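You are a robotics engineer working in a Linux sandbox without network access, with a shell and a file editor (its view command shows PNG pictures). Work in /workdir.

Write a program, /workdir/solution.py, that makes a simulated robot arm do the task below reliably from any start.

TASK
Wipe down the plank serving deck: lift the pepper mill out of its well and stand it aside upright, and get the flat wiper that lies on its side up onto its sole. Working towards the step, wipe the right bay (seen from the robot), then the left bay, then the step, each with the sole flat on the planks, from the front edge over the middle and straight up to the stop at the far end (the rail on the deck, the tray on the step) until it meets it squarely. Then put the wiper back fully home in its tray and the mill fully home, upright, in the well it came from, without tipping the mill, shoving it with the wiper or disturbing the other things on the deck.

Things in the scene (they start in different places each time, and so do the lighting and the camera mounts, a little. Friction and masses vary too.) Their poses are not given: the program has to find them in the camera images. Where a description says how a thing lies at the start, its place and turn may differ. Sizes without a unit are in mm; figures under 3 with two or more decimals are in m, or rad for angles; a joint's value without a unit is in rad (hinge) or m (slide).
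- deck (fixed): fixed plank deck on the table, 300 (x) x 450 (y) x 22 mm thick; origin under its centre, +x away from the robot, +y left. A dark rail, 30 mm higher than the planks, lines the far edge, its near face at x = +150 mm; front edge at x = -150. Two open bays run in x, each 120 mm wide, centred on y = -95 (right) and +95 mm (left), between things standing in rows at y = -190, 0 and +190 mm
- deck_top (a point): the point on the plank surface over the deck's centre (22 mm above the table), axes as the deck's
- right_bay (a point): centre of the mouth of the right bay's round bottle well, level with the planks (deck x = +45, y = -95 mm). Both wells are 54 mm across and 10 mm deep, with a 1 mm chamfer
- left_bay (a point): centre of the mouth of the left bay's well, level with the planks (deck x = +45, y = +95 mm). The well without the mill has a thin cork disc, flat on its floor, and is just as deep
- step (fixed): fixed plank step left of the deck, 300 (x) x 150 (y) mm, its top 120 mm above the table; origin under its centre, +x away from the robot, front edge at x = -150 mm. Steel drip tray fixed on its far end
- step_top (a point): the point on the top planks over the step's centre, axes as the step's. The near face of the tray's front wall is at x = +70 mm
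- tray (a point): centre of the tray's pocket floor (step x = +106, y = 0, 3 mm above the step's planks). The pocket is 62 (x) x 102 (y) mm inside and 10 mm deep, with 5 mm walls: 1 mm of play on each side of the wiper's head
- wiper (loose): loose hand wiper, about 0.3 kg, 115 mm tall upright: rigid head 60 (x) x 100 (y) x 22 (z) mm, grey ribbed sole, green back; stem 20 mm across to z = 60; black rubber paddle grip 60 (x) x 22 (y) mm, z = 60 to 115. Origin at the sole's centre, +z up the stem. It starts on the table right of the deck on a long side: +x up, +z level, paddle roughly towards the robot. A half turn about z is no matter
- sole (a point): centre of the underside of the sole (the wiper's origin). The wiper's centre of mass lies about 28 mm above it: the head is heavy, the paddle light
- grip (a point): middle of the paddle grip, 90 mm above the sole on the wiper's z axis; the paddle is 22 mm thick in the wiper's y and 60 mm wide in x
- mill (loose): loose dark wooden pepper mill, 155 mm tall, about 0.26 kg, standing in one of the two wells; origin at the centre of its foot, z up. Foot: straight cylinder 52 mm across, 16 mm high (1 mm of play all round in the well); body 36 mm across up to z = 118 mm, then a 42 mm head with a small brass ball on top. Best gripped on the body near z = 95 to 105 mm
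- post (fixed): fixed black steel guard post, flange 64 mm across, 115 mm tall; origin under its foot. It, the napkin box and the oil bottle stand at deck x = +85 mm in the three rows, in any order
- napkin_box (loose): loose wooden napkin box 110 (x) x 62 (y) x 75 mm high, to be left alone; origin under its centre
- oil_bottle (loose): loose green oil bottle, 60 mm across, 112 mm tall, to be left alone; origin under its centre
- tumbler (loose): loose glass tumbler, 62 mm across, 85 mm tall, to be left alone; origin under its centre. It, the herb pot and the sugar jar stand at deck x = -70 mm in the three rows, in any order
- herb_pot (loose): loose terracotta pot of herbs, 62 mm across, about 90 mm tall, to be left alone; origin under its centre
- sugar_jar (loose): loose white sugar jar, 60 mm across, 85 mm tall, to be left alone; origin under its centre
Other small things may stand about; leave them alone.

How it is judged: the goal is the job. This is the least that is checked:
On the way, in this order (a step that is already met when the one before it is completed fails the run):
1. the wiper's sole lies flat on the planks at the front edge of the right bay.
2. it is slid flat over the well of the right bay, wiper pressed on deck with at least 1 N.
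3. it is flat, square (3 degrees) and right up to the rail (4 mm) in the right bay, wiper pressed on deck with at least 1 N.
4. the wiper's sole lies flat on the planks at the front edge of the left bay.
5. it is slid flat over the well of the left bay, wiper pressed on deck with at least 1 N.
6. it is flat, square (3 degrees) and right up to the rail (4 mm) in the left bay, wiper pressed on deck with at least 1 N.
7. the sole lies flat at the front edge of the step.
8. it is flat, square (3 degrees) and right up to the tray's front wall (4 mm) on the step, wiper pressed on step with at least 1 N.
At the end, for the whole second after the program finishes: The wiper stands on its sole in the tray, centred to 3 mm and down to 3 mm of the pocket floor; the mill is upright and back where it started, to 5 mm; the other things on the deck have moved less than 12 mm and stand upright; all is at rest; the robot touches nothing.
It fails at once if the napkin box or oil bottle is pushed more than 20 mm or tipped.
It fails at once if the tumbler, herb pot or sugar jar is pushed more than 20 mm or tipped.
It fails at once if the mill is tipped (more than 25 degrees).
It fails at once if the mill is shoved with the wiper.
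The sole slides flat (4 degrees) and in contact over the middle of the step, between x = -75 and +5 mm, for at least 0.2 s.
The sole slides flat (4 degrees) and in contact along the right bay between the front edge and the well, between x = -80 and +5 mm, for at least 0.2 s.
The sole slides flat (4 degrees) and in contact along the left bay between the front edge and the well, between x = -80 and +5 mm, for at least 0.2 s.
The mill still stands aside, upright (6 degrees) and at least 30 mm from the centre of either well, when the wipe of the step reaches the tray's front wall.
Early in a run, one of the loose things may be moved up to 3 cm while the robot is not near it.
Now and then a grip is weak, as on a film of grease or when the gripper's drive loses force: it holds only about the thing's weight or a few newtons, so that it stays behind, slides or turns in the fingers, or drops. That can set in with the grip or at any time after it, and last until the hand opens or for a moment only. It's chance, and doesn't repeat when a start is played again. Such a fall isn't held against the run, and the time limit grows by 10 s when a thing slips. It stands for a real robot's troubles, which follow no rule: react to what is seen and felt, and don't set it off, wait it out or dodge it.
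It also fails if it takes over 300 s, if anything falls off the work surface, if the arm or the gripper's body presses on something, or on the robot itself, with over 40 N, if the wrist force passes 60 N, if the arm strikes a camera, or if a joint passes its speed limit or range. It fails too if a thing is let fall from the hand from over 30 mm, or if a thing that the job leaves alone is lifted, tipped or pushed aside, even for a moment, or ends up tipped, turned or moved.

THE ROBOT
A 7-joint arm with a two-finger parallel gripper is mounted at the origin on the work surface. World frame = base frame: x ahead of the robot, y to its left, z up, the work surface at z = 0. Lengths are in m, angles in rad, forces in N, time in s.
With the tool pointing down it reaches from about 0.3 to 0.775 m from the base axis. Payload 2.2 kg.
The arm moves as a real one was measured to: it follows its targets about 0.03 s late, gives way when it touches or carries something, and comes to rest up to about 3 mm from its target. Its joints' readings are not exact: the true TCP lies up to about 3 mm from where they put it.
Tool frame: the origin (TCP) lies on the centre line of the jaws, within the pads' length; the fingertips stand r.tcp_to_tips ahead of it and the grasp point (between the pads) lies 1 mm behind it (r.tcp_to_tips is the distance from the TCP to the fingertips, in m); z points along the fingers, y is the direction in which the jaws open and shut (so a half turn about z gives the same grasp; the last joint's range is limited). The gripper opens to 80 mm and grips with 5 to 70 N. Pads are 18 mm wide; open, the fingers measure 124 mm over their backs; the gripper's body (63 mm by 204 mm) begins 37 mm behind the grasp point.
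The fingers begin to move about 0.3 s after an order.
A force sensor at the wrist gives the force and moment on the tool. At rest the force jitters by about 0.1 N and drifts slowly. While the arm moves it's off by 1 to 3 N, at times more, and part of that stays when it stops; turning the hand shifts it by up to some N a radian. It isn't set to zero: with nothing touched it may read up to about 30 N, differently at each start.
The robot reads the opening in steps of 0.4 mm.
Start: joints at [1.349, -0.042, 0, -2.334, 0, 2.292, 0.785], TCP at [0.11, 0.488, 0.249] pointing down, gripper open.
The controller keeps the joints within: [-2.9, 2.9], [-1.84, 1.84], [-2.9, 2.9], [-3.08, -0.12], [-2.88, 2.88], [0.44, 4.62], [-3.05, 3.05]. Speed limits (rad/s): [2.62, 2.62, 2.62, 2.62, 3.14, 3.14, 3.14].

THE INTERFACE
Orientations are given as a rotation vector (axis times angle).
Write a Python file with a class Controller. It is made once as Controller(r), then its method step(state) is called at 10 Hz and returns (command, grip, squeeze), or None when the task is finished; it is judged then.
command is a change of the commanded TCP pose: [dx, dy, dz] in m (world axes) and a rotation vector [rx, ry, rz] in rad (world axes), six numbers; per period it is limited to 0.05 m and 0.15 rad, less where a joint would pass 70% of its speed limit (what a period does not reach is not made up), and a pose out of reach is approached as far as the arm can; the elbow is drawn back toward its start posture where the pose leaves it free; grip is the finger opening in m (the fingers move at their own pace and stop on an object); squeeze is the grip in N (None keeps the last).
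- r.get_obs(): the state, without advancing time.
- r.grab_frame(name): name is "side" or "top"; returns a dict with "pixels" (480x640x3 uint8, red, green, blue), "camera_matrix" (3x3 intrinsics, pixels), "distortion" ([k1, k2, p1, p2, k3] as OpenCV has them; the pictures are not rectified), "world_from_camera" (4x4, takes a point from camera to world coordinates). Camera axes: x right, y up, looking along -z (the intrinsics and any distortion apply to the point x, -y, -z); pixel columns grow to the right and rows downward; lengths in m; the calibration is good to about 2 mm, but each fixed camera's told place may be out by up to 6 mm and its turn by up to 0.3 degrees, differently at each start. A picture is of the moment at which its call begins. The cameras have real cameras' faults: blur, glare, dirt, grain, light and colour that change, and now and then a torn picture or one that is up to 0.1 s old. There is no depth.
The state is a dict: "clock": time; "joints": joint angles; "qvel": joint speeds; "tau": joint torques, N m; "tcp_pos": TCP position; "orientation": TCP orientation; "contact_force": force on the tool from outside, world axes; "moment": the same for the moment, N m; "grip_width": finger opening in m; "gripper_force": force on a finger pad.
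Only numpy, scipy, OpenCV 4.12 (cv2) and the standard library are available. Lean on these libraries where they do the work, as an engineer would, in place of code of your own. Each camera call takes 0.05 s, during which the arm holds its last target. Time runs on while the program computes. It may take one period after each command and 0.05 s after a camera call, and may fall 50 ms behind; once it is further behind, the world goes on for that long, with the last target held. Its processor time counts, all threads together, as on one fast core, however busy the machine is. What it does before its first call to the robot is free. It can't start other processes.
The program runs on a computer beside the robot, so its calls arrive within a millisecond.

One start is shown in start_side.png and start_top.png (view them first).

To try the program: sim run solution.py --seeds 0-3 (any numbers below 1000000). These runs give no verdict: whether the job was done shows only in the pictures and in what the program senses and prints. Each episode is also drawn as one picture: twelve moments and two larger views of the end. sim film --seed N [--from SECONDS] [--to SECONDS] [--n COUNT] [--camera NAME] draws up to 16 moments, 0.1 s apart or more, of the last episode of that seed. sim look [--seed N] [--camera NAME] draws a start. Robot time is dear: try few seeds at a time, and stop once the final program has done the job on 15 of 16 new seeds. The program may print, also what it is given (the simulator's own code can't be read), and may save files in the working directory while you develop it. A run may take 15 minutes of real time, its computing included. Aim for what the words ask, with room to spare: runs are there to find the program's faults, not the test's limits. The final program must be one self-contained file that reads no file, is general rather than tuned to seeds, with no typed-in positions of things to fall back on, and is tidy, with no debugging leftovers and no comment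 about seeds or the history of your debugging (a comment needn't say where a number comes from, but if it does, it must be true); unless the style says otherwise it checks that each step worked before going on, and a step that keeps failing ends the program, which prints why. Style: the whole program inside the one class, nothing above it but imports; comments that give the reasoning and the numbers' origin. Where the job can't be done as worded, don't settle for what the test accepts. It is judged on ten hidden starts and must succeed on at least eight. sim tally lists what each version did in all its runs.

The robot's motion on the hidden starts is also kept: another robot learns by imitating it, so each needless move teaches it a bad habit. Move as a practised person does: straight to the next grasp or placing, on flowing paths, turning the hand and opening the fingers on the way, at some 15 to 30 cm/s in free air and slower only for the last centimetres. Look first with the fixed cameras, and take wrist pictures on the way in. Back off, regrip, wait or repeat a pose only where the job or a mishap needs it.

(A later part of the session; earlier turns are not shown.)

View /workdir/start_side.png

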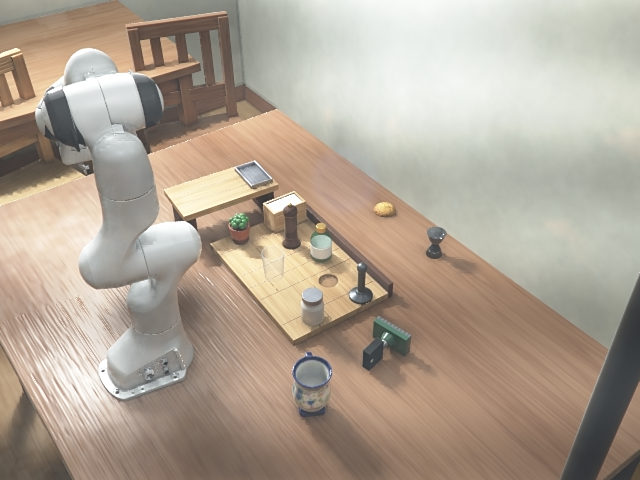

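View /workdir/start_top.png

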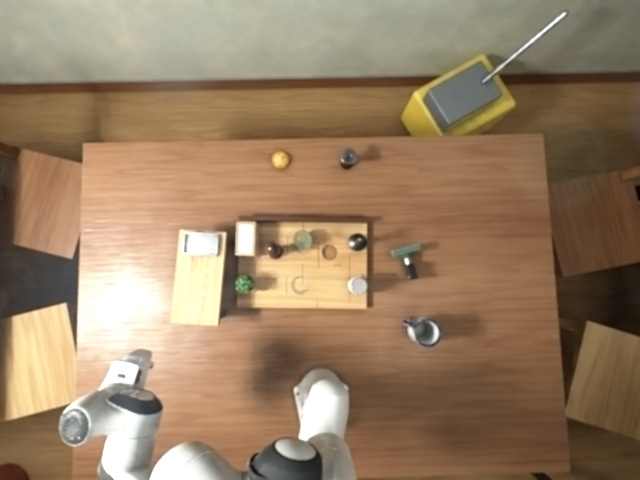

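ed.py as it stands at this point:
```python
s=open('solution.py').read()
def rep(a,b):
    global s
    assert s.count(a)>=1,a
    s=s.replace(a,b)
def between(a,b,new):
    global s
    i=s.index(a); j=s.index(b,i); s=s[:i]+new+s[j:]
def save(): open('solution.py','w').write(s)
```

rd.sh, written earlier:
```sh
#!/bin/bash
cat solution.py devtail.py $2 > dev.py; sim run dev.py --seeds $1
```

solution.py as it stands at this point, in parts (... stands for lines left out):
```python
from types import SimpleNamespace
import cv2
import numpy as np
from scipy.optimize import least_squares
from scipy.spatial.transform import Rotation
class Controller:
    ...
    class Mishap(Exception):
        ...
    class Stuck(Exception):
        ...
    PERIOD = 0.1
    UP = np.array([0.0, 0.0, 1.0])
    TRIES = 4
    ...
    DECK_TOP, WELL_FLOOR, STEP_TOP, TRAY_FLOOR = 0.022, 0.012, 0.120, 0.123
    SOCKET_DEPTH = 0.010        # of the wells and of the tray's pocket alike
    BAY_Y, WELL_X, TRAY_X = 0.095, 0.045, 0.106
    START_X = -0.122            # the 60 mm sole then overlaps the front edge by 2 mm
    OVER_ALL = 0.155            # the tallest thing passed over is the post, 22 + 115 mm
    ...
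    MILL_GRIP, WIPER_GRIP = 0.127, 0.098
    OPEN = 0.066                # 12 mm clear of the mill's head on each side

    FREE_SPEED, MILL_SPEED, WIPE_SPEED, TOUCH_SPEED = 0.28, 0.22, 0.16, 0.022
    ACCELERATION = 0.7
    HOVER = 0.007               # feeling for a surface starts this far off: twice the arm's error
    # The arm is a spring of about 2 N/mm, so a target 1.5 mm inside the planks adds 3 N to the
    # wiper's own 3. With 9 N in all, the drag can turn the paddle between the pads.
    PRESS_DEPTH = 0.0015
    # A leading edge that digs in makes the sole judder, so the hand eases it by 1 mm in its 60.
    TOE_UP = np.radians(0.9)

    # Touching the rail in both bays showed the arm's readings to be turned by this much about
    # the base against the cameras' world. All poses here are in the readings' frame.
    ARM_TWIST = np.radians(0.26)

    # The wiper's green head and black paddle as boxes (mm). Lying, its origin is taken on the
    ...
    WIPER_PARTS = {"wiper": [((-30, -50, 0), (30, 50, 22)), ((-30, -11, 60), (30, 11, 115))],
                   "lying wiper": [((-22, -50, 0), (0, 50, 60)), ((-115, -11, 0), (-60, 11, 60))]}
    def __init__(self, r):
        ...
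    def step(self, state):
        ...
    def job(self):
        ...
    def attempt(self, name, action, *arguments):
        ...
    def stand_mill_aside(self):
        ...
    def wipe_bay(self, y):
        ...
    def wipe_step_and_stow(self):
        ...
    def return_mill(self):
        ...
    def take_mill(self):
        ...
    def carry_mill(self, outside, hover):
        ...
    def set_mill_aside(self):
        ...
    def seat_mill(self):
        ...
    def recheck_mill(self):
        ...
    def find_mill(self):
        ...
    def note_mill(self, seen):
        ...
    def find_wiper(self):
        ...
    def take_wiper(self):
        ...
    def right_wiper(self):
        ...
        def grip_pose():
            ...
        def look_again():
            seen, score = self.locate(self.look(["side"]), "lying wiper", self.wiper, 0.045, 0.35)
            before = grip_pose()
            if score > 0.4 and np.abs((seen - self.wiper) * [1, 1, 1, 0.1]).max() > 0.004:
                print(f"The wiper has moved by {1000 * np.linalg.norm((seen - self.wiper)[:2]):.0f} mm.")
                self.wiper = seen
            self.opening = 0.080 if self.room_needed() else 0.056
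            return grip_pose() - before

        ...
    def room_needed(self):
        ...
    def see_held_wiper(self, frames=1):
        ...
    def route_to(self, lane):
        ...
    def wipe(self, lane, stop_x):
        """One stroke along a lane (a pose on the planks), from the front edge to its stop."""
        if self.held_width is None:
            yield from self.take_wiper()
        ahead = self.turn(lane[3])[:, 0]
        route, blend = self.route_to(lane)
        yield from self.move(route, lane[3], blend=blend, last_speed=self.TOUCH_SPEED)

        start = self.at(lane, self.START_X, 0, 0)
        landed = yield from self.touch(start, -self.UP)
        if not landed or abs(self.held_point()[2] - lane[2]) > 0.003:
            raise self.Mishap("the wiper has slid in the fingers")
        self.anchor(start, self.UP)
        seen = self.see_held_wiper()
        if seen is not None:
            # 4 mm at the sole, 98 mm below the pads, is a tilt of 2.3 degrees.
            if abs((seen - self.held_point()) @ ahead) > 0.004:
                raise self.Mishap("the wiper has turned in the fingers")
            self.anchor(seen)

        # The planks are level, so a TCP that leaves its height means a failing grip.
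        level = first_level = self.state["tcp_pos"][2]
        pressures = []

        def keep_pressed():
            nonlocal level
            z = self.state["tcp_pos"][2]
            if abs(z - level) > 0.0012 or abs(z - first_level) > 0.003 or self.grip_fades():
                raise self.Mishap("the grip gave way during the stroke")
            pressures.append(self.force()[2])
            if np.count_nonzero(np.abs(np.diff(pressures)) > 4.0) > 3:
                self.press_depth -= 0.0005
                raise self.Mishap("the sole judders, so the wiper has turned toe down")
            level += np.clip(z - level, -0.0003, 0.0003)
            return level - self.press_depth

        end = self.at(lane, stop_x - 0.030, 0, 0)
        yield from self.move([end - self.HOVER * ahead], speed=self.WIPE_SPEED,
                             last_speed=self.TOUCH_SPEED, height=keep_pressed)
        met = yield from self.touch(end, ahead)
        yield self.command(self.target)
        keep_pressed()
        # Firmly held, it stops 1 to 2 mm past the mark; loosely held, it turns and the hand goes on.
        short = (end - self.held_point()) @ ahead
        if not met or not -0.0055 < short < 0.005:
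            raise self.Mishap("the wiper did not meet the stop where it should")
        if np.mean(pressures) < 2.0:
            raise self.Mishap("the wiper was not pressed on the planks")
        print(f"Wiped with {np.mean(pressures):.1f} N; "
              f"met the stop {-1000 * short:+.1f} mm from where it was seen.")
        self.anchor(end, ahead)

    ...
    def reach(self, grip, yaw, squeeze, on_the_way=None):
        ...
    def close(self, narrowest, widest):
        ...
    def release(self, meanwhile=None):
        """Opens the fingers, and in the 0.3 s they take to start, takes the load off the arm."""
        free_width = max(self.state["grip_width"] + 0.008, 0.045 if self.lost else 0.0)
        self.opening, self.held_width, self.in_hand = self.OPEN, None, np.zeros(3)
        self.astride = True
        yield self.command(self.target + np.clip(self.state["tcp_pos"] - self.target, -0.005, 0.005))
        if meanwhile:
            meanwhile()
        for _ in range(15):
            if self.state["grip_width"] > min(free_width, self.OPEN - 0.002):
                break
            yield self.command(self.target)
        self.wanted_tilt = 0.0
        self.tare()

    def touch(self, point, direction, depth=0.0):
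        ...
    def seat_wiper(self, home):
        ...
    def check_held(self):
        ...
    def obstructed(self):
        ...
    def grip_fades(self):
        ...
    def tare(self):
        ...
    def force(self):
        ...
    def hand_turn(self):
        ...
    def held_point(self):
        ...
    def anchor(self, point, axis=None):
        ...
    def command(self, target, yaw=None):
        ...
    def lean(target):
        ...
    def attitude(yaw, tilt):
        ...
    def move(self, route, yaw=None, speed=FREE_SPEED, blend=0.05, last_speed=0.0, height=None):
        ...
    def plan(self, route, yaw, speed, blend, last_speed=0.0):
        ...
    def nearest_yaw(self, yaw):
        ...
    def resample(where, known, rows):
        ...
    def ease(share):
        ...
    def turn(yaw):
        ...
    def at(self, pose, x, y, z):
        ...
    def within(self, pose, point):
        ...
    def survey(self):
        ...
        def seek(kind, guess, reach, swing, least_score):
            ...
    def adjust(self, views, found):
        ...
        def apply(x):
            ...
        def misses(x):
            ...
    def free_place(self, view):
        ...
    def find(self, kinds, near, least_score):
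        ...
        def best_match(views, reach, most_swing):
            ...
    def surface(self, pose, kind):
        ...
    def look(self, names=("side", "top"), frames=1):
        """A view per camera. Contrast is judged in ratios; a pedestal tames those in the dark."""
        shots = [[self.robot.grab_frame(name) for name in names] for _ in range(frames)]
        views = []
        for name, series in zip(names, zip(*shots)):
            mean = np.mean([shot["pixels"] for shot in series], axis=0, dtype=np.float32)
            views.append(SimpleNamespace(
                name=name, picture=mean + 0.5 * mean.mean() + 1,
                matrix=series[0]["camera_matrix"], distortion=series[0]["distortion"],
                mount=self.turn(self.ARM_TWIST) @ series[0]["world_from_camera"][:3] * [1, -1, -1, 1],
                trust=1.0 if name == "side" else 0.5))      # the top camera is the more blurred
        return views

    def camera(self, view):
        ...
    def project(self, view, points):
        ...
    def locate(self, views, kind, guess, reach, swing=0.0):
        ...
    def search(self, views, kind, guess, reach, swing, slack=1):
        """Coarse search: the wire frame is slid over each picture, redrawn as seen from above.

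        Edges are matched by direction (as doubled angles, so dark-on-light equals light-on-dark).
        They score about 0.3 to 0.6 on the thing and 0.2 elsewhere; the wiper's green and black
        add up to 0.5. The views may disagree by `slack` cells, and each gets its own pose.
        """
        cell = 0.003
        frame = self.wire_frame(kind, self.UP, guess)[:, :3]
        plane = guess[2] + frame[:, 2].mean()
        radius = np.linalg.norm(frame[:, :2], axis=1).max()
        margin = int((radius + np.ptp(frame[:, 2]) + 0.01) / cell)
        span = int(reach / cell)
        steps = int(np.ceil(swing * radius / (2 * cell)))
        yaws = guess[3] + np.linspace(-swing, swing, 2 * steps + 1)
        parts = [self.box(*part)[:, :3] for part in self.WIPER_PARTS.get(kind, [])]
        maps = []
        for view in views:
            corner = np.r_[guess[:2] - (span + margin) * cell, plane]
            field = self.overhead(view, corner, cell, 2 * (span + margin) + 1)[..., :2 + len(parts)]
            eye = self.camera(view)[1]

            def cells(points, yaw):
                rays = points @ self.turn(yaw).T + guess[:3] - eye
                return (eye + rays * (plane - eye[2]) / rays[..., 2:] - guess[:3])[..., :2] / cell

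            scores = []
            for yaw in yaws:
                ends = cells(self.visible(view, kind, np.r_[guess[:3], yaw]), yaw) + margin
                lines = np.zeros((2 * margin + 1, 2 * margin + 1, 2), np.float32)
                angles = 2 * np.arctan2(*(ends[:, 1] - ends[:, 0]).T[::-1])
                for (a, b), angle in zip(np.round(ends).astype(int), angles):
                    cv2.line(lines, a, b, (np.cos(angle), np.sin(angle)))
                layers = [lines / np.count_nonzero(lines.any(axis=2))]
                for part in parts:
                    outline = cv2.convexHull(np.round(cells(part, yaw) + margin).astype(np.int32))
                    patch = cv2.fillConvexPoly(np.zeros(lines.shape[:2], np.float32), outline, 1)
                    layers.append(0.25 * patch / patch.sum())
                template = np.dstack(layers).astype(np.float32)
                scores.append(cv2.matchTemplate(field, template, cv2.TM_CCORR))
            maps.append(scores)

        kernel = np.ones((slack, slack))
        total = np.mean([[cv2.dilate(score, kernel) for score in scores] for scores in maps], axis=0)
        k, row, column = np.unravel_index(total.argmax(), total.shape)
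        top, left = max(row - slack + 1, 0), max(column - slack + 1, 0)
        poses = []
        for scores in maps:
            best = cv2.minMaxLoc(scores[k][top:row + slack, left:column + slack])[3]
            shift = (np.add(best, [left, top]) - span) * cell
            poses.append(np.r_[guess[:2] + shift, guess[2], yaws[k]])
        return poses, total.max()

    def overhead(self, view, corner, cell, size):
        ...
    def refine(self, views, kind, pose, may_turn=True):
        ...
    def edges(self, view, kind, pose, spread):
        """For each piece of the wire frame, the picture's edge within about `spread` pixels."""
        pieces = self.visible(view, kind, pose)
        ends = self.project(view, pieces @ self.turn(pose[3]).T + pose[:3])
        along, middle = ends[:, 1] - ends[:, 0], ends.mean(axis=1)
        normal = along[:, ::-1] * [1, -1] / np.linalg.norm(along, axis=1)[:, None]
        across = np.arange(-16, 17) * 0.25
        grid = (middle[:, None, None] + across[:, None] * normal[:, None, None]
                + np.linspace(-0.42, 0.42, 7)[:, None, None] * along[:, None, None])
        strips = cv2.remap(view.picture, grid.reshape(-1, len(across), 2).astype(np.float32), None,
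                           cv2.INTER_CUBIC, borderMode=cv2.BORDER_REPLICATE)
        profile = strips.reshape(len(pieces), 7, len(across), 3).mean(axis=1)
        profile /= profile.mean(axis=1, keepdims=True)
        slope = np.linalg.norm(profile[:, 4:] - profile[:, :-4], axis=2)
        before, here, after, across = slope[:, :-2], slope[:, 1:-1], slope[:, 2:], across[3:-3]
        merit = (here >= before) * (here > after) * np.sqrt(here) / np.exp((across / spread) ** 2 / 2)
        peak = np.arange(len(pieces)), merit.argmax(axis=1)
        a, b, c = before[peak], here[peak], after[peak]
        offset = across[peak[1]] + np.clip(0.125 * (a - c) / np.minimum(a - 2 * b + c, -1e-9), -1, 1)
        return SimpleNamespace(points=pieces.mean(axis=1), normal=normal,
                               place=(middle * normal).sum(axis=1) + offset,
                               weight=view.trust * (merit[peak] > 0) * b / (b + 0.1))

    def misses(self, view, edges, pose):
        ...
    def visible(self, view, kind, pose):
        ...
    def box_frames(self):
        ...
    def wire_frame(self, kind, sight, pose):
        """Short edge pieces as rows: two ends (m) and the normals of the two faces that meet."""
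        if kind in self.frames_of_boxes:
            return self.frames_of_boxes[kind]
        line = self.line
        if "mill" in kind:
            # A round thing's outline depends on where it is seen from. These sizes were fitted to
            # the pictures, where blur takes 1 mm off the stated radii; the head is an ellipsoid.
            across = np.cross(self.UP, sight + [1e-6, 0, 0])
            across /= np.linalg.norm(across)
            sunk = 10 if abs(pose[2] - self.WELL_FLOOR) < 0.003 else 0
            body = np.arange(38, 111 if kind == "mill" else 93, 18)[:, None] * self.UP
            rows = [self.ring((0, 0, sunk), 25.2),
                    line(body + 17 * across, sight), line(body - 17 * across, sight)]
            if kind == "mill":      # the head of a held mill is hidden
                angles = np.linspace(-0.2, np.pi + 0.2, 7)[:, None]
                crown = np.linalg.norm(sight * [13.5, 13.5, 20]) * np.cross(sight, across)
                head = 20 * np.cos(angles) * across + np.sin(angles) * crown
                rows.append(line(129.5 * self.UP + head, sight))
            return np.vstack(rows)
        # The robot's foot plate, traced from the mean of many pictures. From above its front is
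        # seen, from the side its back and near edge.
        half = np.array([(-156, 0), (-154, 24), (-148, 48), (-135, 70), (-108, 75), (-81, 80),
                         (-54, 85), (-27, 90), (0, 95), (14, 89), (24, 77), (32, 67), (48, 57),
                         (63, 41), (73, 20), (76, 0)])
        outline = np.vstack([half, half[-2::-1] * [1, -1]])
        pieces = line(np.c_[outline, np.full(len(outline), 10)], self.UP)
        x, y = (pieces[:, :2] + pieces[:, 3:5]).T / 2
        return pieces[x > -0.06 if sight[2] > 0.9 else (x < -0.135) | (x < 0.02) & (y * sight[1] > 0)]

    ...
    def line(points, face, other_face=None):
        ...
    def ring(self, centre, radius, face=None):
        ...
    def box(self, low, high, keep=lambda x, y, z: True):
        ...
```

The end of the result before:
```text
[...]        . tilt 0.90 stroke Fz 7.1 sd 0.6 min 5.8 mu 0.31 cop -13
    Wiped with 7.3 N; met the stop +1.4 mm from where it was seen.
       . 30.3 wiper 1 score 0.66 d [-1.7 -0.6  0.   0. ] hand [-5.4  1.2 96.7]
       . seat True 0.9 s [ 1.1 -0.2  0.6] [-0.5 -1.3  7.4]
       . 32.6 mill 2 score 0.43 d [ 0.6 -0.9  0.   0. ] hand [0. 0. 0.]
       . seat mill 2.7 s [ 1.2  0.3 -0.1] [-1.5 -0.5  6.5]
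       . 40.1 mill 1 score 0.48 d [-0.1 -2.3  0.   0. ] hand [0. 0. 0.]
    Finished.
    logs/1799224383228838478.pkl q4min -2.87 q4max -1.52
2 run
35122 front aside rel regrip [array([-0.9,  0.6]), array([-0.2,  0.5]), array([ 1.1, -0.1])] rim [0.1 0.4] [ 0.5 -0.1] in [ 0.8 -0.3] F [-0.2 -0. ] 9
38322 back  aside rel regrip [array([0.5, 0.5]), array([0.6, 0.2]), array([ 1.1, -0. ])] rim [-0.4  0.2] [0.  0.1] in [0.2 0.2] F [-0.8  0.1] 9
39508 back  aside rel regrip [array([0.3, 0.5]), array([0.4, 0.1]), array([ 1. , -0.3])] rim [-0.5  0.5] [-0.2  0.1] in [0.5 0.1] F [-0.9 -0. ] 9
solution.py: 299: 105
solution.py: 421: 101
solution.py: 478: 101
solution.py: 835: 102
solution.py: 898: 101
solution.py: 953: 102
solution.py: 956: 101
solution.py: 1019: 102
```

```bash
cd /workdir && cat > e8.py <<'E'
from ed import *
rep('''    # A leading edge that digs in makes the sole judder, so the hand eases it by 1 mm in its 60.
    TOE_UP = np.radians(0.9)''','''    # The drag tips the wiper toe down in the yielding pads, and a leading edge that digs in makes
    # it judder. Pitching the hand back by this much keeps the load near the middle of the sole.
    TOE_UP = np.radians(0.6)''')
rep('''                print(f"The wiper has moved by {1000 * np.linalg.norm((seen - self.wiper)[:2]):.0f} mm.")
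''','''                print(f"The wiper has moved to {seen[:2].round(3)}.")
''')
rep('''        # Firmly held, it stops 1 to 2 mm past the mark; loosely held, it turns and the hand goes on.
''','''        # Firmly held, it stops 1 to 2 mm past the mark. Loosely held, it turns and lets the hand on.
'''.replace("lets the hand on","the hand goes on").replace("Firmly held, it stops 1 to 2 mm past the mark. Loosely held, it turns and the hand goes on.","Held firmly it stops 1 to 2 mm past the mark; held weakly it turns as the hand goes on."))
rep('''        yield self.command(self.target + np.clip(self.state["tcp_pos"] - self.target, -0.005, 0.005))
''','''        strain = np.clip(self.state["tcp_pos"] - self.target, -0.005, 0.005)
        yield self.command(self.target + strain)
''')
rep('''            views.append(SimpleNamespace(
''','''            mount = self.turn(self.ARM_TWIST) @ series[0]["world_from_camera"][:3]
            views.append(SimpleNamespace(
''')
rep('''                name=name, picture=mean + 0.5 * mean.mean() + 1,
''','''                name=name, picture=mean + 0.5 * mean.mean() + 1, mount=mount * [1, -1, -1, 1],
''')
rep('''                mount=self.turn(self.ARM_TWIST) @ series[0]["world_from_camera"][:3] * [1, -1, -1, 1],
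''','')
rep('''        total = np.mean([[cv2.dilate(score, kernel) for score in scores] for scores in maps], axis=0)
''','''        total = np.mean([[cv2.dilate(one, kernel) for one in scores] for scores in maps], axis=0)
''')
rep('''        merit = (here >= before) * (here > after) * np.sqrt(here) / np.exp((across / spread) ** 2 / 2)
''','''        attention = np.exp(-(across / spread) ** 2 / 2)
        merit = (here >= before) * (here > after) * np.sqrt(here) * attention
''')
rep('''        offset = across[peak[1]] + np.clip(0.125 * (a - c) / np.minimum(a - 2 * b + c, -1e-9), -1, 1)
''','''        vertex = 0.125 * (a - c) / np.minimum(a - 2 * b + c, -1e-9)     # of a parabola through them
        offset = across[peak[1]] + np.clip(vertex, -1, 1)
''')
rep('''        return pieces[x > -0.06 if sight[2] > 0.9 else (x < -0.135) | (x < 0.02) & (y * sight[1] > 0)]
''','''        from_side = (x < -0.135) | (x < 0.02) & (y * sight[1] > 0)
        return pieces[x > -0.06 if sight[2] > 0.9 else from_side]
''')
save()
E
python3 e8.py; awk 'length>100{print FILENAME": "FNR": "length}' solution.py; python3 -m pyflakes solution.py 2>/dev/null; sed -n 25,455p solution.py
```

```text
    PERIOD = 0.1
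    UP = np.array([0.0, 0.0, 1.0])
    TRIES = 4

    # Heights above the table and places on the deck, from the task's description.
    DECK_TOP, WELL_FLOOR, STEP_TOP, TRAY_FLOOR = 0.022, 0.012, 0.120, 0.123
    SOCKET_DEPTH = 0.010        # of the wells and of the tray's pocket alike
    BAY_Y, WELL_X, TRAY_X = 0.095, 0.045, 0.106
    START_X = -0.122            # the 60 mm sole then overlaps the front edge by 2 mm
    OVER_ALL = 0.155            # the tallest thing passed over is the post, 22 + 115 mm

    # The gripper's body begins 38 mm above the TCP, so from above the 155 mm mill can be held no
    # lower than 117 mm; 127 leaves 10 mm. With the paddle held at 98 mm the body passes 21 mm
    # over the post, and the 18 mm pads are still wholly on the paddle.
    MILL_GRIP, WIPER_GRIP = 0.127, 0.098
    OPEN = 0.066                # 12 mm clear of the mill's head on each side

    FREE_SPEED, MILL_SPEED, WIPE_SPEED, TOUCH_SPEED = 0.28, 0.22, 0.16, 0.022
    ACCELERATION = 0.7
    HOVER = 0.007               # feeling for a surface starts this far off: twice the arm's error
    # The arm is a spring of about 2 N/mm, so a target 1.5 mm inside the planks adds 3 N to the
    # wiper's own 3. With 9 N in all, the drag can turn the paddle between the pads.
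    PRESS_DEPTH = 0.0015
    # The drag tips the wiper toe down in the yielding pads, and a leading edge that digs in makes
    # it judder. Pitching the hand back by this much keeps the load near the middle of the sole.
    TOE_UP = np.radians(0.6)

    # Touching the rail in both bays showed the arm's readings to be turned by this much about
    # the base against the cameras' world. All poses here are in the readings' frame.
    ARM_TWIST = np.radians(0.26)

    # The wiper's green head and black paddle as boxes (mm). Lying, its origin is taken on the
    # table under the sole, with the paddle towards -x.
    WIPER_PARTS = {"wiper": [((-30, -50, 0), (30, 50, 22)), ((-30, -11, 60), (30, 11, 115))],
                   "lying wiper": [((-22, -50, 0), (0, 50, 60)), ((-115, -11, 0), (-60, 11, 60))]}

    def __init__(self, r):
        self.robot = r
        self.state = None
        self.routine = self.job()
        self.opening, self.squeeze = 0.08, 40.0
        self.target, self.yaw = None, None      # the commanded TCP pose
        self.tilt = self.wanted_tilt = 0.0      # and its toe-up pitch
        self.held_width = None                  # finger opening on the thing held, if any
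        self.in_hand = np.zeros(3)              # that thing's origin in the tool frame
        self.rest_force = self.rest_moment = None   # wrist readings with nothing touched
        self.loads = [0.0, 0.0]                 # size of the last two forces felt
        self.trail = []                         # the held thing's last three places
        self.camera_fix = {"side": np.zeros(6), "top": np.zeros(6)}     # turn and shift
        self.deck = self.stair = self.well = self.aside = self.mill = self.wiper = None
        self.wiper_lies, self.step_wiped = True, False
        self.press_depth = self.PRESS_DEPTH
        self.frames_of_boxes = self.box_frames()
        self.astride = False                    # the open fingers may be either side of a thing
        self.lost = False                       # the thing worked on must be looked for again

    def step(self, state):
        self.state = state
        self.trail = [*self.trail[-2:], self.held_point()]
        if self.rest_force is not None:
            self.loads = [self.loads[1], np.linalg.norm(self.force())]
        try:
            return next(self.routine), self.opening, self.squeeze
        except StopIteration:
            print("Finished.")
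        except self.Stuck as why:
            print(f"Stopped: {why}.")
        return None

    # ------------------------------------------------------------------ the job

    def job(self):
        self.target = np.array(self.state["tcp_pos"])
        x_axis = self.hand_turn()[:, 0]
        self.yaw = np.arctan2(x_axis[1], x_axis[0])
        self.tare()
        self.survey()
        yield from self.attempt("mill aside", self.stand_mill_aside)
        yield from self.attempt("right bay", self.wipe_bay, -self.BAY_Y)
        yield from self.attempt("left bay", self.wipe_bay, self.BAY_Y)
        yield from self.attempt("step and tray", self.wipe_step_and_stow)
        yield from self.attempt("mill home", self.return_mill)

    def attempt(self, name, action, *arguments):
        """Runs one step until it works. Opening the hand ends a weak grip, so a retry does so."""
        for _ in range(self.TRIES):
            try:
                yield from action(*arguments)
                print(f"{self.state['clock']:.1f} s, {name}: done")
                return
            except self.Mishap as mishap:
                print(f"{self.state['clock']:.1f} s, {name}: {mishap}")
                if self.held_width is not None:
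                    last_place = np.r_[self.held_point(), self.yaw]
                    if self.held_width > 0.03:
                        self.mill = last_place
                    else:
                        self.wiper = last_place
                self.lost = True
                yield from self.release()
        raise self.Stuck(f"'{name}' failed {self.TRIES} times")

    def stand_mill_aside(self):
        if self.lost:
            yield from self.find_mill()
        if np.linalg.norm(self.mill[:3] - self.aside) > 0.02:
            yield from self.take_mill()
            yield from self.set_mill_aside()
            yield from self.release()

    def wipe_bay(self, y):
        lane = np.r_[self.at(self.deck, 0, y, self.DECK_TOP), self.deck[3]]
        yield from self.wipe(lane, stop_x=0.150)

    def wipe_step_and_stow(self):
        home = self.at(self.stair, self.TRAY_X, 0, self.TRAY_FLOOR)
        lane = np.r_[self.at(self.stair, 0, 0, self.STEP_TOP), self.stair[3]]
        if self.lost:
            yield from self.find_wiper()
            if self.step_wiped and np.linalg.norm(self.wiper[:3] - home) < 0.006:
                self.recheck_mill()
                return
        # The pocket leaves 1 mm each way. The stroke supplies both measures: x from touching the
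        # tray's wall, y from seeing wiper and step with one camera, whose error then drops out.
        # So if the wiper misses the pocket while firmly held, the stroke is what is repeated.
        for _ in range(2):
            yield from self.wipe(lane, stop_x=0.070)
            self.step_wiped = True
            ahead, left, _ = self.turn(lane[3]).T
            # Pushed back by the wall, the sole gives about 2 mm, which it regains when lifted.
            self.anchor(self.held_point() + 0.002 * ahead)
            seen = self.see_held_wiper(frames=2)
            if seen is not None:
                # Against where it then seated, this view put the wiper 1 mm too far left.
                self.anchor(seen - 0.001 * left, left)
            hop = self.STEP_TOP + 0.030
            route = [self.at(self.stair, 0.032, 0, hop), self.at(self.stair, self.TRAY_X, 0, hop),
                     home + (self.SOCKET_DEPTH + self.HOVER) * self.UP]
            yield from self.move(route, blend=0.012, last_speed=self.TOUCH_SPEED)
            if (yield from self.seat_wiper(home)):
                yield from self.release(meanwhile=self.recheck_mill)
                return
        raise self.Mishap("the wiper will not go down into the tray")

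    def return_mill(self):
        if self.lost:
            yield from self.find_mill()
        if np.linalg.norm(self.mill[:3] - self.well) > 0.004:
            yield from self.take_mill()
            if not (yield from self.seat_mill()):
                yield from self.set_mill_aside()    # let go of on the rim, it would topple
                raise self.Mishap("the mill will not go down into its well")
            yield from self.release()
        clear = np.r_[self.target[:2], max(self.target[2], self.WELL_FLOOR + 0.185)]
        yield from self.move([clear])
        self.mill = np.r_[self.well, 0.0]
        seen, score = self.locate(self.look(["side"]), "mill", self.mill, 0.02)
        if score < 0.25 or np.linalg.norm(seen[:3] - self.well) > 0.005:
            raise self.Mishap("the mill is not seen standing in its well")

    # ------------------------------------------------------------------ handling the mill

    def take_mill(self):
        grip = self.mill[:3] + self.MILL_GRIP * self.UP
        self.opening = self.OPEN
        yield from self.reach(grip, self.deck[3], squeeze=40.0)
        yield from self.close(0.033, 0.045)
        self.anchor(self.mill[:3])

    def carry_mill(self, outside, hover):
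        """Between the well and a place off the deck, along the bay and over its end.

        The foot travels 18 mm above the rail. The lift is straight for its first 35 mm, so a
        mill that stays behind has left the fingers before they move sideways and could tip it.
        """
        height = self.DECK_TOP + 0.030 + 0.018
        start = self.held_point()
        route = [np.r_[start[:2], height], np.r_[hover[:2], height], hover]
        x, y, _ = self.within(self.deck, outside)
        bay_y = self.within(self.deck, self.well)[1]
        if abs(y - bay_y) > 0.025:      # too slanting for the bay: leave it before turning
            route.insert(1, self.at(self.deck, 0.165 if x > 0 else -0.135, bay_y, height))
        yield from self.move(route, speed=self.MILL_SPEED, blend=0.024,
                             last_speed=self.TOUCH_SPEED)

    def set_mill_aside(self):
        yield from self.carry_mill(self.aside, self.aside + self.HOVER * self.UP)
        landed = yield from self.touch(self.aside, -self.UP)
        if not landed or abs(self.held_point()[2]) > 0.005:
            raise self.Mishap("the mill has slid in the fingers")
        # The foot stays where it landed, though pressing down pushes the hand on by 1 mm or so.
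        self.mill = np.r_[np.mean(self.trail[-3:-1], axis=0)[:2], 0.0, 0.0]

    def seat_mill(self):
        """Brings the mill to its well and lowers it; True once it is in.

        If it lands on the rim, it is lifted clear of the well's dark mouth for a look. Failing
        that, it is tried round about at spots 3.2 mm apart, as play and chamfer forgive 2 mm.
        """
        # Sinking slowly, the arm was found to hang back about 1 mm towards its base.
        aim = self.well + 0.001 * np.r_[self.well[:2], 0.0] / np.linalg.norm(self.well[:2])
        yield from self.carry_mill(self.mill[:3], aim + (self.SOCKET_DEPTH + self.HOVER) * self.UP)
        around = [aim + radius * self.turn((k + half) * np.pi / 3)[:, 0]
                  for radius, half in ((0.0032, 0), (0.0055, 0.5)) for k in range(6)]
        hop = (self.SOCKET_DEPTH + 0.005) * self.UP
        for k, spot in enumerate([aim, aim, *around]):
            if k == 1:
                yield from self.move([self.held_point() + 0.035 * self.UP])
                yield self.command(self.target)     # the picture may be a period old
                guess = np.r_[self.held_point(), 0.0]
                self.anchor(self.locate(self.look(["side"], 2), "held mill", guess, 0.015)[0][:3])
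            if k > 0:
                clear = np.r_[self.held_point()[:2], max(self.held_point()[2], (spot + hop)[2])]
                yield from self.move([clear, spot + hop], last_speed=self.TOUCH_SPEED * (k == 1))
            if not (yield from self.touch(spot, -self.UP, self.SOCKET_DEPTH)):
                raise self.Mishap("the mill has slid in the fingers")
            # On the rim it stops 9 mm high. At any other height it is in, if lower in the fingers.
            if abs(self.held_point()[2] - self.WELL_FLOOR - 0.009) > 0.003:
                return True
        return False

    def recheck_mill(self):
        seen, score = self.locate(self.look(), "mill", self.mill, 0.045)
        if score > 0.3:
            self.note_mill(seen)

    def find_mill(self):
        _, seen = yield from self.find({"mill": 0.0}, self.mill, least_score=0.35)
        self.note_mill(seen)

    def note_mill(self, seen):
        """Where the hand left the mill is known better than it is seen, unless it has moved."""
        shift = np.linalg.norm(seen[:2] - self.mill[:2])
        if shift > 0.005:
            print(f"The mill is {1000 * shift:.0f} mm from where it was left.")
        self.mill = seen if shift > 0.005 else np.r_[self.mill[:2], seen[2:]]

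    # ------------------------------------------------------------------ handling the wiper

    def find_wiper(self):
        kind, self.wiper = yield from self.find({"wiper": np.pi / 2, "lying wiper": np.pi},
                                                self.wiper, least_score=0.37)
        self.wiper_lies = kind == "lying wiper"

    def take_wiper(self):
        if self.lost:
            yield from self.find_wiper()
        if self.wiper_lies:
            yield from self.right_wiper()
        else:
            grip = self.wiper[:3] + self.WIPER_GRIP * self.UP
            yield from self.reach(grip, self.nearest_yaw(self.wiper[3]), squeeze=70.0)
        yield from self.close(0.019, 0.025)
        self.anchor(self.wiper[:3])
        seen = self.see_held_wiper()
        if seen is not None:
            self.anchor(seen)
        self.wanted_tilt = self.TOE_UP

    def right_wiper(self):
        """Tips the wiper up over the edge of its sole, the paddle turning between the pads.

        At the least squeeze the pads are a hinge: the heavy head's 0.2 N m turns it easily. The
        hand need not tilt, and it ends in the grasp that the wiping needs.
        """
        # Gripping 4 mm above the paddle's middle keeps its corner 7 mm under the gripper's body.
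        back, height = self.WIPER_GRIP, 0.034

        def grip_pose():
            return np.r_[self.at(self.wiper, -back, -self.room_needed(), height), self.wiper[3]]

        def look_again():
            seen, score = self.locate(self.look(["side"]), "lying wiper", self.wiper, 0.045, 0.35)
            before = grip_pose()
            if score > 0.4 and np.abs((seen - self.wiper) * [1, 1, 1, 0.1]).max() > 0.004:
                print(f"The wiper has moved to {seen[:2].round(3)}.")
                self.wiper = seen
            self.opening = 0.080 if self.room_needed() else 0.056
            return grip_pose() - before

        self.opening = self.OPEN
        yield from self.reach(grip_pose()[:3], self.nearest_yaw(self.wiper[3]), squeeze=5.0,
                              on_the_way=look_again)
        yield from self.close(0.019, 0.025)

        edge = np.r_[self.at(self.wiper, 0, -self.room_needed(), 0), self.wiper[3]]
        self.wiper = np.r_[self.at(edge, 0.030, 0, 0), edge[3]]
        self.wiper_lies = False
        self.held_width = None
        periods = 14
        for k in range(1, periods + 1):
            angle = np.pi / 2 * self.ease(k / periods)
            c, s = np.cos(angle), np.sin(angle)
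            # The arc is 2 mm low in the middle, to keep the edge pressed on the table.
            yield self.command(self.at(edge, height * s - back * c, 0,
                                       back * s + height * c - 0.002 * np.sin(2 * angle)))
            if self.obstructed() or self.state["grip_width"] < 0.018:
                raise self.Mishap("the wiper jammed or slipped on its way up")
            # Friction can hold the sole a degree or two off flat. The fingers ease as the arc
            # ends (they are 3 periods late), so that it settles before the firm grip.
            if k == periods - 3:
                self.opening = 0.027
        for _ in range(8):
            if self.state["grip_width"] > 0.024:
                break
            yield self.command(self.target)
        self.opening, self.squeeze = 0.0, 70.0

    def room_needed(self):
        """How far to the right of the lying wiper the hand must keep, to miss the deck's things.

        Low down, the gripper's body (102 mm to each side) must stay 8 mm off the right row,
        which reaches deck y = -221 mm. The open jaws allow 23 mm, and draw the paddle over.
        """
        ends = [self.within(self.deck, self.at(self.wiper, x, 0, 0)) for x in (0, -0.1)]
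        x, y, z = np.transpose(ends)
        if z[0] > 0.1 or x.max() < -0.21 or x.min() > 0.22:
            return 0.0
        overlap = y.max() + 0.102 + 0.008 + 0.221
        facing = np.cos(self.wiper[3] - self.deck[3])
        if overlap > 0.03:
            raise self.Stuck("the wiper lies where the hand cannot get down to it")
        return float(np.clip(overlap, 0.0, 0.023) * np.sign(facing))

    def see_held_wiper(self, frames=1):
        """The sole's place by the side camera, or None if the view is blocked.

        Glare weakens the match, so a weak one still counts if it is close to where it should be.
        """
        guess = np.r_[self.held_point(), self.yaw]
        seen, score = self.locate(self.look(["side"], frames), "wiper", guess, 0.02)
        return seen[:3] if score > 0.3 or np.linalg.norm(seen - guess) < 0.004 else None

    def route_to(self, lane):
        """Way points for the sole, from where it stands to just above the start of a lane."""
        here = self.held_point()
        x, y, z = self.within(self.deck, here)
        hover = self.at(lane, self.START_X, 0, self.HOVER)
        high = np.r_[hover[:2], self.OVER_ALL]
        if abs(z - self.DECK_TOP) > 0.008:
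            return [np.r_[here[:2], self.OVER_ALL], high, hover], 0.08

        # From a bay the wiper goes back along it, low down, where a drop does no harm.
        low = self.DECK_TOP + 0.016
        bay_y = np.copysign(self.BAY_Y, y)
        lane_y = self.within(self.deck, lane[:3])[1]
        route = [self.at(self.deck, max(x - 0.02, self.START_X), bay_y, low)]
        if lane[2] > 0.1:
            return route + [self.at(self.deck, -0.1, bay_y, self.OVER_ALL), high, hover], 0.06
        if lane_y * bay_y < 0:
            # At x = -146 mm the head passes 15 mm in front of the middle row.
            route += [self.at(self.deck, -0.146, bay_y, low),
                      self.at(self.deck, -0.146, 0.8 * lane_y, low)]
        return route + [np.r_[hover[:2], low], hover], 0.05

    def wipe(self, lane, stop_x):
        """One stroke along a lane (a pose on the planks), from the front edge to its stop."""
        if self.held_width is None:
            yield from self.take_wiper()
        ahead = self.turn(lane[3])[:, 0]
        route, blend = self.route_to(lane)
        yield from self.move(route, lane[3], blend=blend, last_speed=self.TOUCH_SPEED)

        start = self.at(lane, self.START_X, 0, 0)
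        landed = yield from self.touch(start, -self.UP)
        if not landed or abs(self.held_point()[2] - lane[2]) > 0.003:
            raise self.Mishap("the wiper has slid in the fingers")
        self.anchor(start, self.UP)
        seen = self.see_held_wiper()
        if seen is not None:
            # 4 mm at the sole, 98 mm below the pads, is a tilt of 2.3 degrees.
            if abs((seen - self.held_point()) @ ahead) > 0.004:
                raise self.Mishap("the wiper has turned in the fingers")
            self.anchor(seen)

        # The planks are level, so a TCP that leaves its height means a failing grip.
        level = first_level = self.state["tcp_pos"][2]
        pressures = []

        def keep_pressed():
            nonlocal level
            z = self.state["tcp_pos"][2]
            if abs(z - level) > 0.0012 or abs(z - first_level) > 0.003 or self.grip_fades():
                raise self.Mishap("the grip gave way during the stroke")
            pressures.append(self.force()[2])
            if np.count_nonzero(np.abs(np.diff(pressures)) > 4.0) > 3:
                self.press_depth -= 0.0005
                raise self.Mishap("the sole judders, so the wiper has turned toe down")
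            level += np.clip(z - level, -0.0003, 0.0003)
            return level - self.press_depth

        end = self.at(lane, stop_x - 0.030, 0, 0)
        yield from self.move([end - self.HOVER * ahead], speed=self.WIPE_SPEED,
                             last_speed=self.TOUCH_SPEED, height=keep_pressed)
        met = yield from self.touch(end, ahead)
        yield self.command(self.target)
        keep_pressed()
        # Held firmly it stops 1 to 2 mm past the mark; held weakly it turns as the hand goes on.
        short = (end - self.held_point()) @ ahead
        if not met or not -0.0055 < short < 0.005:
            raise self.Mishap("the wiper did not meet the stop where it should")
        if np.mean(pressures) < 2.0:
            raise self.Mishap("the wiper was not pressed on the planks")
        print(f"Wiped with {np.mean(pressures):.1f} N; "
              f"met the stop {-1000 * short:+.1f} mm from where it was seen.")
        self.anchor(end, ahead)

    # ------------------------------------------------------------------ fingers and touch

    def reach(self, grip, yaw, squeeze, on_the_way=None):
        """Takes the empty hand to a grasp from above; the fingers start to shut as it arrives."""
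        route, blends = [grip], [0.0]
        if np.linalg.norm((grip - self.target)[:2]) > 0.015:
            # At a height of 0.19 the fingers pass over everything.
            route, blends = [np.r_[grip[:2], max(grip[2] + 0.09, 0.19)], grip], [0.08]
            if self.astride:
                route.insert(0, np.r_[self.target[:2], max(self.target[2] + 0.06, 0.19)])
                blends.insert(0, 0.04)
        path = self.plan(route, yaw, self.FREE_SPEED, blends)
        for k in range(len(path)):
            left = len(path) - k
            # The last look is as late as can be before the hand comes between camera and thing.
            if on_the_way and np.linalg.norm(path[k, :2] - path[-1, :2]) < 0.15:
                share = self.ease(np.arange(1, left + 1) / (0.6 * left))
                path[k:] += np.outer(share, on_the_way())
                on_the_way = None
            if left <= 2:
                self.opening, self.squeeze = 0.0, squeeze
            yield self.command(path[k, :3], path[k, 3])
            if self.loads[1] > 18.0:
                yield self.command(self.state["tcp_pos"] + 0.005 * self.UP)
```

```bash
cd /workdir && cat > e9.py <<'E'
from ed import *
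between('''        bay_y = np.copysign(self.BAY_Y, y)
''','''        return route + [np.r_[hover[:2], low], hover], 0.05''','''        lane_y = self.within(self.deck, lane[:3])[1]
        if x > -0.13:       # else it was left in front of the rows
            x, y = max(x - 0.02, self.START_X), np.copysign(self.BAY_Y, y)
        route = [self.at(self.deck, x, y, low)]
        if lane[2] > 0.1:
            return route + [self.at(self.deck, -0.1, y, self.OVER_ALL), high, hover], 0.06
        if abs(lane_y - y) > 0.02:
            # At x = -146 mm the head passes 15 mm in front of the middle row.
            route += [self.at(self.deck, -0.146, y, low),
                      self.at(self.deck, -0.146, 0.8 * lane_y, low)]
''')
rep('''            if np.count_nonzero(np.abs(np.diff(pressures)) > 4.0) > 3:
''','''            # A smooth stroke's force varies by about 0.5 N. After judder, the next one is lighter.
            if np.count_nonzero(np.abs(np.diff(pressures)) > 4.0) > 3:
''')
rep('''"the sole judders, so the wiper has turned toe down"''','''"the sole judders"''')
save()
E
python3 e9.py; awk 'length>100{print FILENAME": "FNR": "length}' solution.py; sim run solution.py --seeds 100-103
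```

```text
seed 100: ran (41.24 s, 0.94 s of it while the program computed)
  peaks (forces smoothed over 0.04 s; joint_speed as a share of its limit): {'wrist_N': 10.76, 'joint_speed': 0.36}
  printed:
    7.6 s, mill aside: done
    Wiped with 6.2 N; met the stop +1.5 mm from where it was seen.
    19.2 s, right bay: done
    Wiped with 5.9 N; met the stop +1.0 mm from where it was seen.
    24.7 s, left bay: done
    Wiped with 6.3 N; met the stop +1.4 mm from where it was seen.
    32.5 s, step and tray: done
    39.9 s, mill home: done
    Finished.
seed 101: ran (41.68 s, 0.98 s of it while the program computed)
  peaks (forces smoothed over 0.04 s; joint_speed as a share of its limit): {'wrist_N': 9.15, 'joint_speed': 0.39}
  printed:
    8.2 s, mill aside: done
    Wiped with 5.9 N; met the stop +1.3 mm from where it was seen.
    19.3 s, right bay: done
    Wiped with 6.2 N; met the stop +1.5 mm from where it was seen.
    24.9 s, left bay: done
    Wiped with 6.8 N; met the stop +1.6 mm from where it was seen.
    32.7 s, step and tray: done
    40.3 s, mill home: done
    Finished.
seed 102: ran (70.08 s, 1.08 s of it while the program computed)
  peaks (forces smoothed over 0.04 s; joint_speed as a share of its limit): {'wrist_N': 10.98, 'joint_speed': 0.44}
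  printed:
    8.3 s, mill aside: done
    20.1 s, right bay: the wiper did not meet the stop where it should
    Wiped with 6.6 N; met the stop +1.2 mm from where it was seen.
    28.0 s, right bay: done
    Wiped with 6.8 N; met the stop +1.2 mm from where it was seen.
    33.6 s, left bay: done
    Wiped with 7.0 N; met the stop +1.4 mm from where it was seen.
    41.4 s, step and tray: done
    63.0 s, mill home: the mill will not go down into its well
    68.7 s, mill home: done
    Finished.
seed 103: ran (41.87 s, 0.97 s of it while the program computed)
  peaks (forces smoothed over 0.04 s; joint_speed as a share of its limit): {'wrist_N': 11.61, 'joint_speed': 0.44}
  printed:
    8.5 s, mill aside: done
    Wiped with 5.9 N; met the stop +1.3 mm from where it was seen.
    19.6 s, right bay: done
    Wiped with 6.4 N; met the stop +1.5 mm from where it was seen.
    25.2 s, left bay: done
    Wiped with 7.4 N; met the stop +1.6 mm from where it was seen.
    32.9 s, step and tray: done
    40.5 s, mill home: done
    Finished.
seed 100 drawn, picture: /workdir/pics/film_67_100.png
seed 101 drawn, picture: /workdir/pics/film_67_101.png
seed 102 drawn, picture: /workdir/pics/film_67_102.png
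seed 103 drawn, picture: /workdir/pics/film_67_103.png
4 run
```

View /workdir/pics/film_67_102.png

```bash
cd /workdir && sim film --seed 102 --from 44.5 --to 52 --n 16 --camera side; sim tally | tail -3
```

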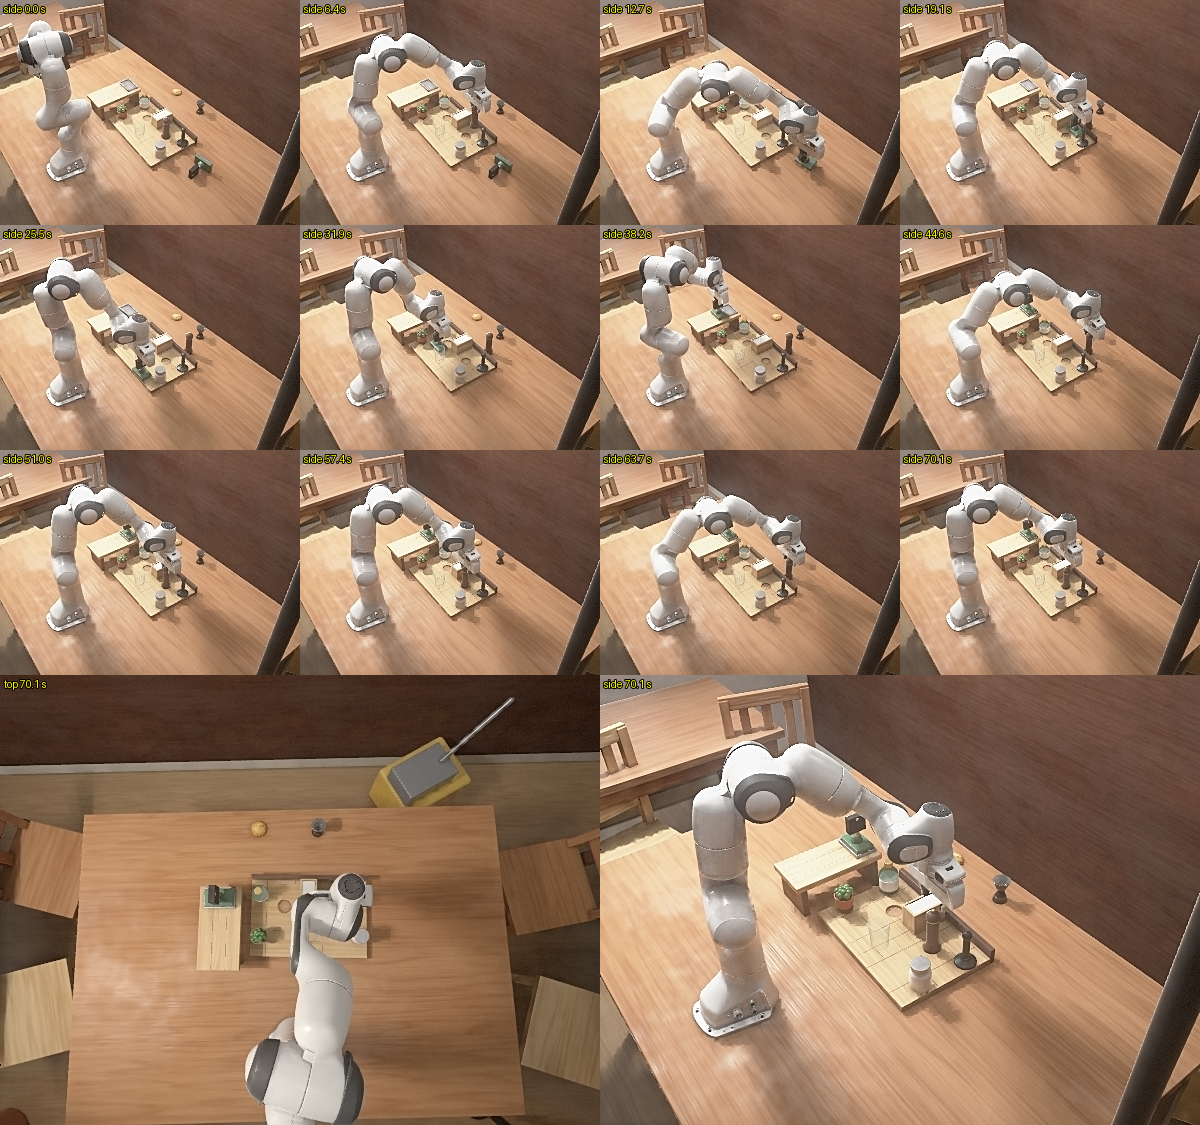

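```text
picture: /workdir/pics/part_2_102.png
version 20, dev.py: 4 runs, on seeds 18-21; peak wrist force 14 N, highest fall 0 mm, largest shift of a thing to be left alone 1 mm
version 21, dev.py: 3 runs, on seeds 2-3,19; peak wrist force 10 N, highest fall 0 mm, largest shift of a thing to be left alone 1 mm
version 22, solution.py as it stands: 4 runs, on seeds 100-103; peak wrist force 12 N, highest fall 0 mm, largest shift of a thing to be left alone 1 mm
```

View /workdir/pics/part_2_102.png

```bash
cd /workdir && sim film --seed 102 --from 47.4 --to 51 --n 4 --camera side; ./rd.sh 102-102 | grep -v "drawn\|done$\|lying"
```

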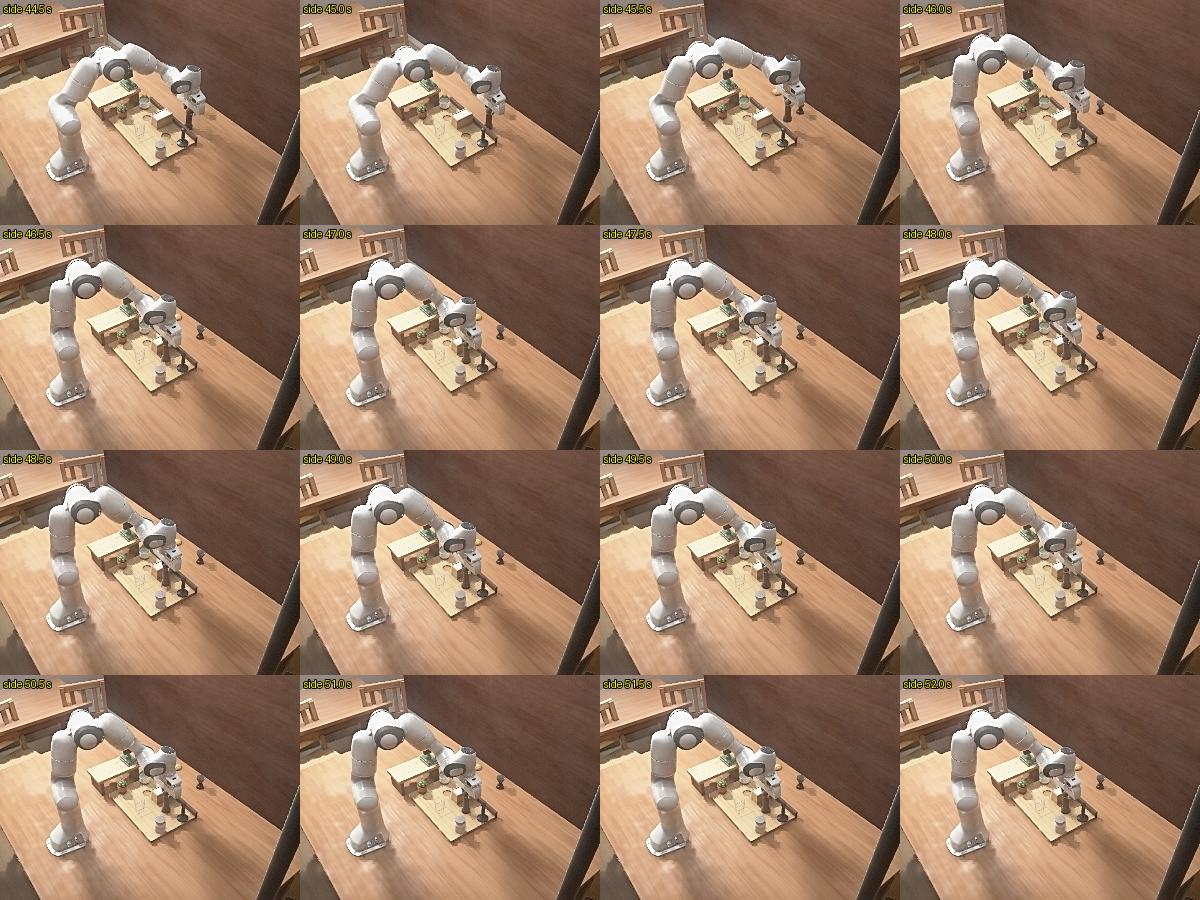

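```text
picture: /workdir/pics/part_3_102.png
seed 102: ran (61.75 s, 0.95 s of it while the program computed)
  peaks (forces smoothed over 0.04 s; joint_speed as a share of its limit): {'wrist_N': 11.03, 'joint_speed': 0.44}
  printed:
       . deck [ 0.448 -0.067  0.    -0.034] step [ 0.413  0.256  0.    -0.028] wiper [ 0.089 -0.369  0.   ] 0.17 well [ 0.045 -0.095  0.012] aside [ 0.21  -0.095  0.   ]
       . 13.7 wiper 1 score 0.72 d [0.9 2.1 0.  0. ] hand [-4.4  0.9 97.6]
       . 17.1 wiper 1 score 0.57 d [-1.  -0.5  0.   0. ] hand [-3.1 -1.  97.1]
       . tilt 0.60 stroke Fz 5.8 sd 0.4 min 5.0 mu 0.27 cop -20
    Wiped with 6.2 N; met the stop +1.0 mm from where it was seen.
       . 22.6 wiper 1 score 0.53 d [0.9 0.7 0.  0. ] hand [-5.2 -0.5 97. ]
       . tilt 0.60 stroke Fz 5.9 sd 0.5 min 5.1 mu 0.27 cop -21
    Wiped with 6.5 N; met the stop +1.2 mm from where it was seen.
       . 28.2 wiper 1 score 0.52 d [-0.1 -0.   0.   0. ] hand [-5.5 -1.2 96.7]
       . tilt 0.60 stroke Fz 6.7 sd 0.4 min 6.1 mu 0.24 cop -18
    Wiped with 7.0 N; met the stop +1.3 mm from where it was seen.
       . 30.4 wiper 1 score 0.60 d [-0.4 -1.1  0.   0. ] hand [-5.  -1.2 96.7]
       . seat True 0.9 s [ 1.  -0.1  0.5] [ 0.  -0.9  7.1]
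       . 32.7 mill 2 score 0.52 d [ 1.3 -0.1  0.   0. ] hand [0. 0. 0.]
       . 39.7 held mill 1 score 0.33 d [2.4 0.7 0.  0. ] hand [  0.8   0.9 126.8]
       . seat mill 16.0 s [ 6.3 -2.6  9.4] [-1.8  0.4  8.3]
    54.7 s, mill home: the mill will not go down into its well
       . 55.2 mill 1 score 0.42 d [0.1 0.6 0.  0. ] hand [0. 0. 0.]
       . seat mill 2.7 s [ 1.8 -0.5 -0.4] [-0.9  0.5  4.8]
       . 60.4 mill 1 score 0.40 d [-0.9 -1.8  0.   0. ] hand [0. 0. 0.]
    Finished.
    logs/1799224593945653420.pkl q4min -3.01 q4max -1.54
1 run
```

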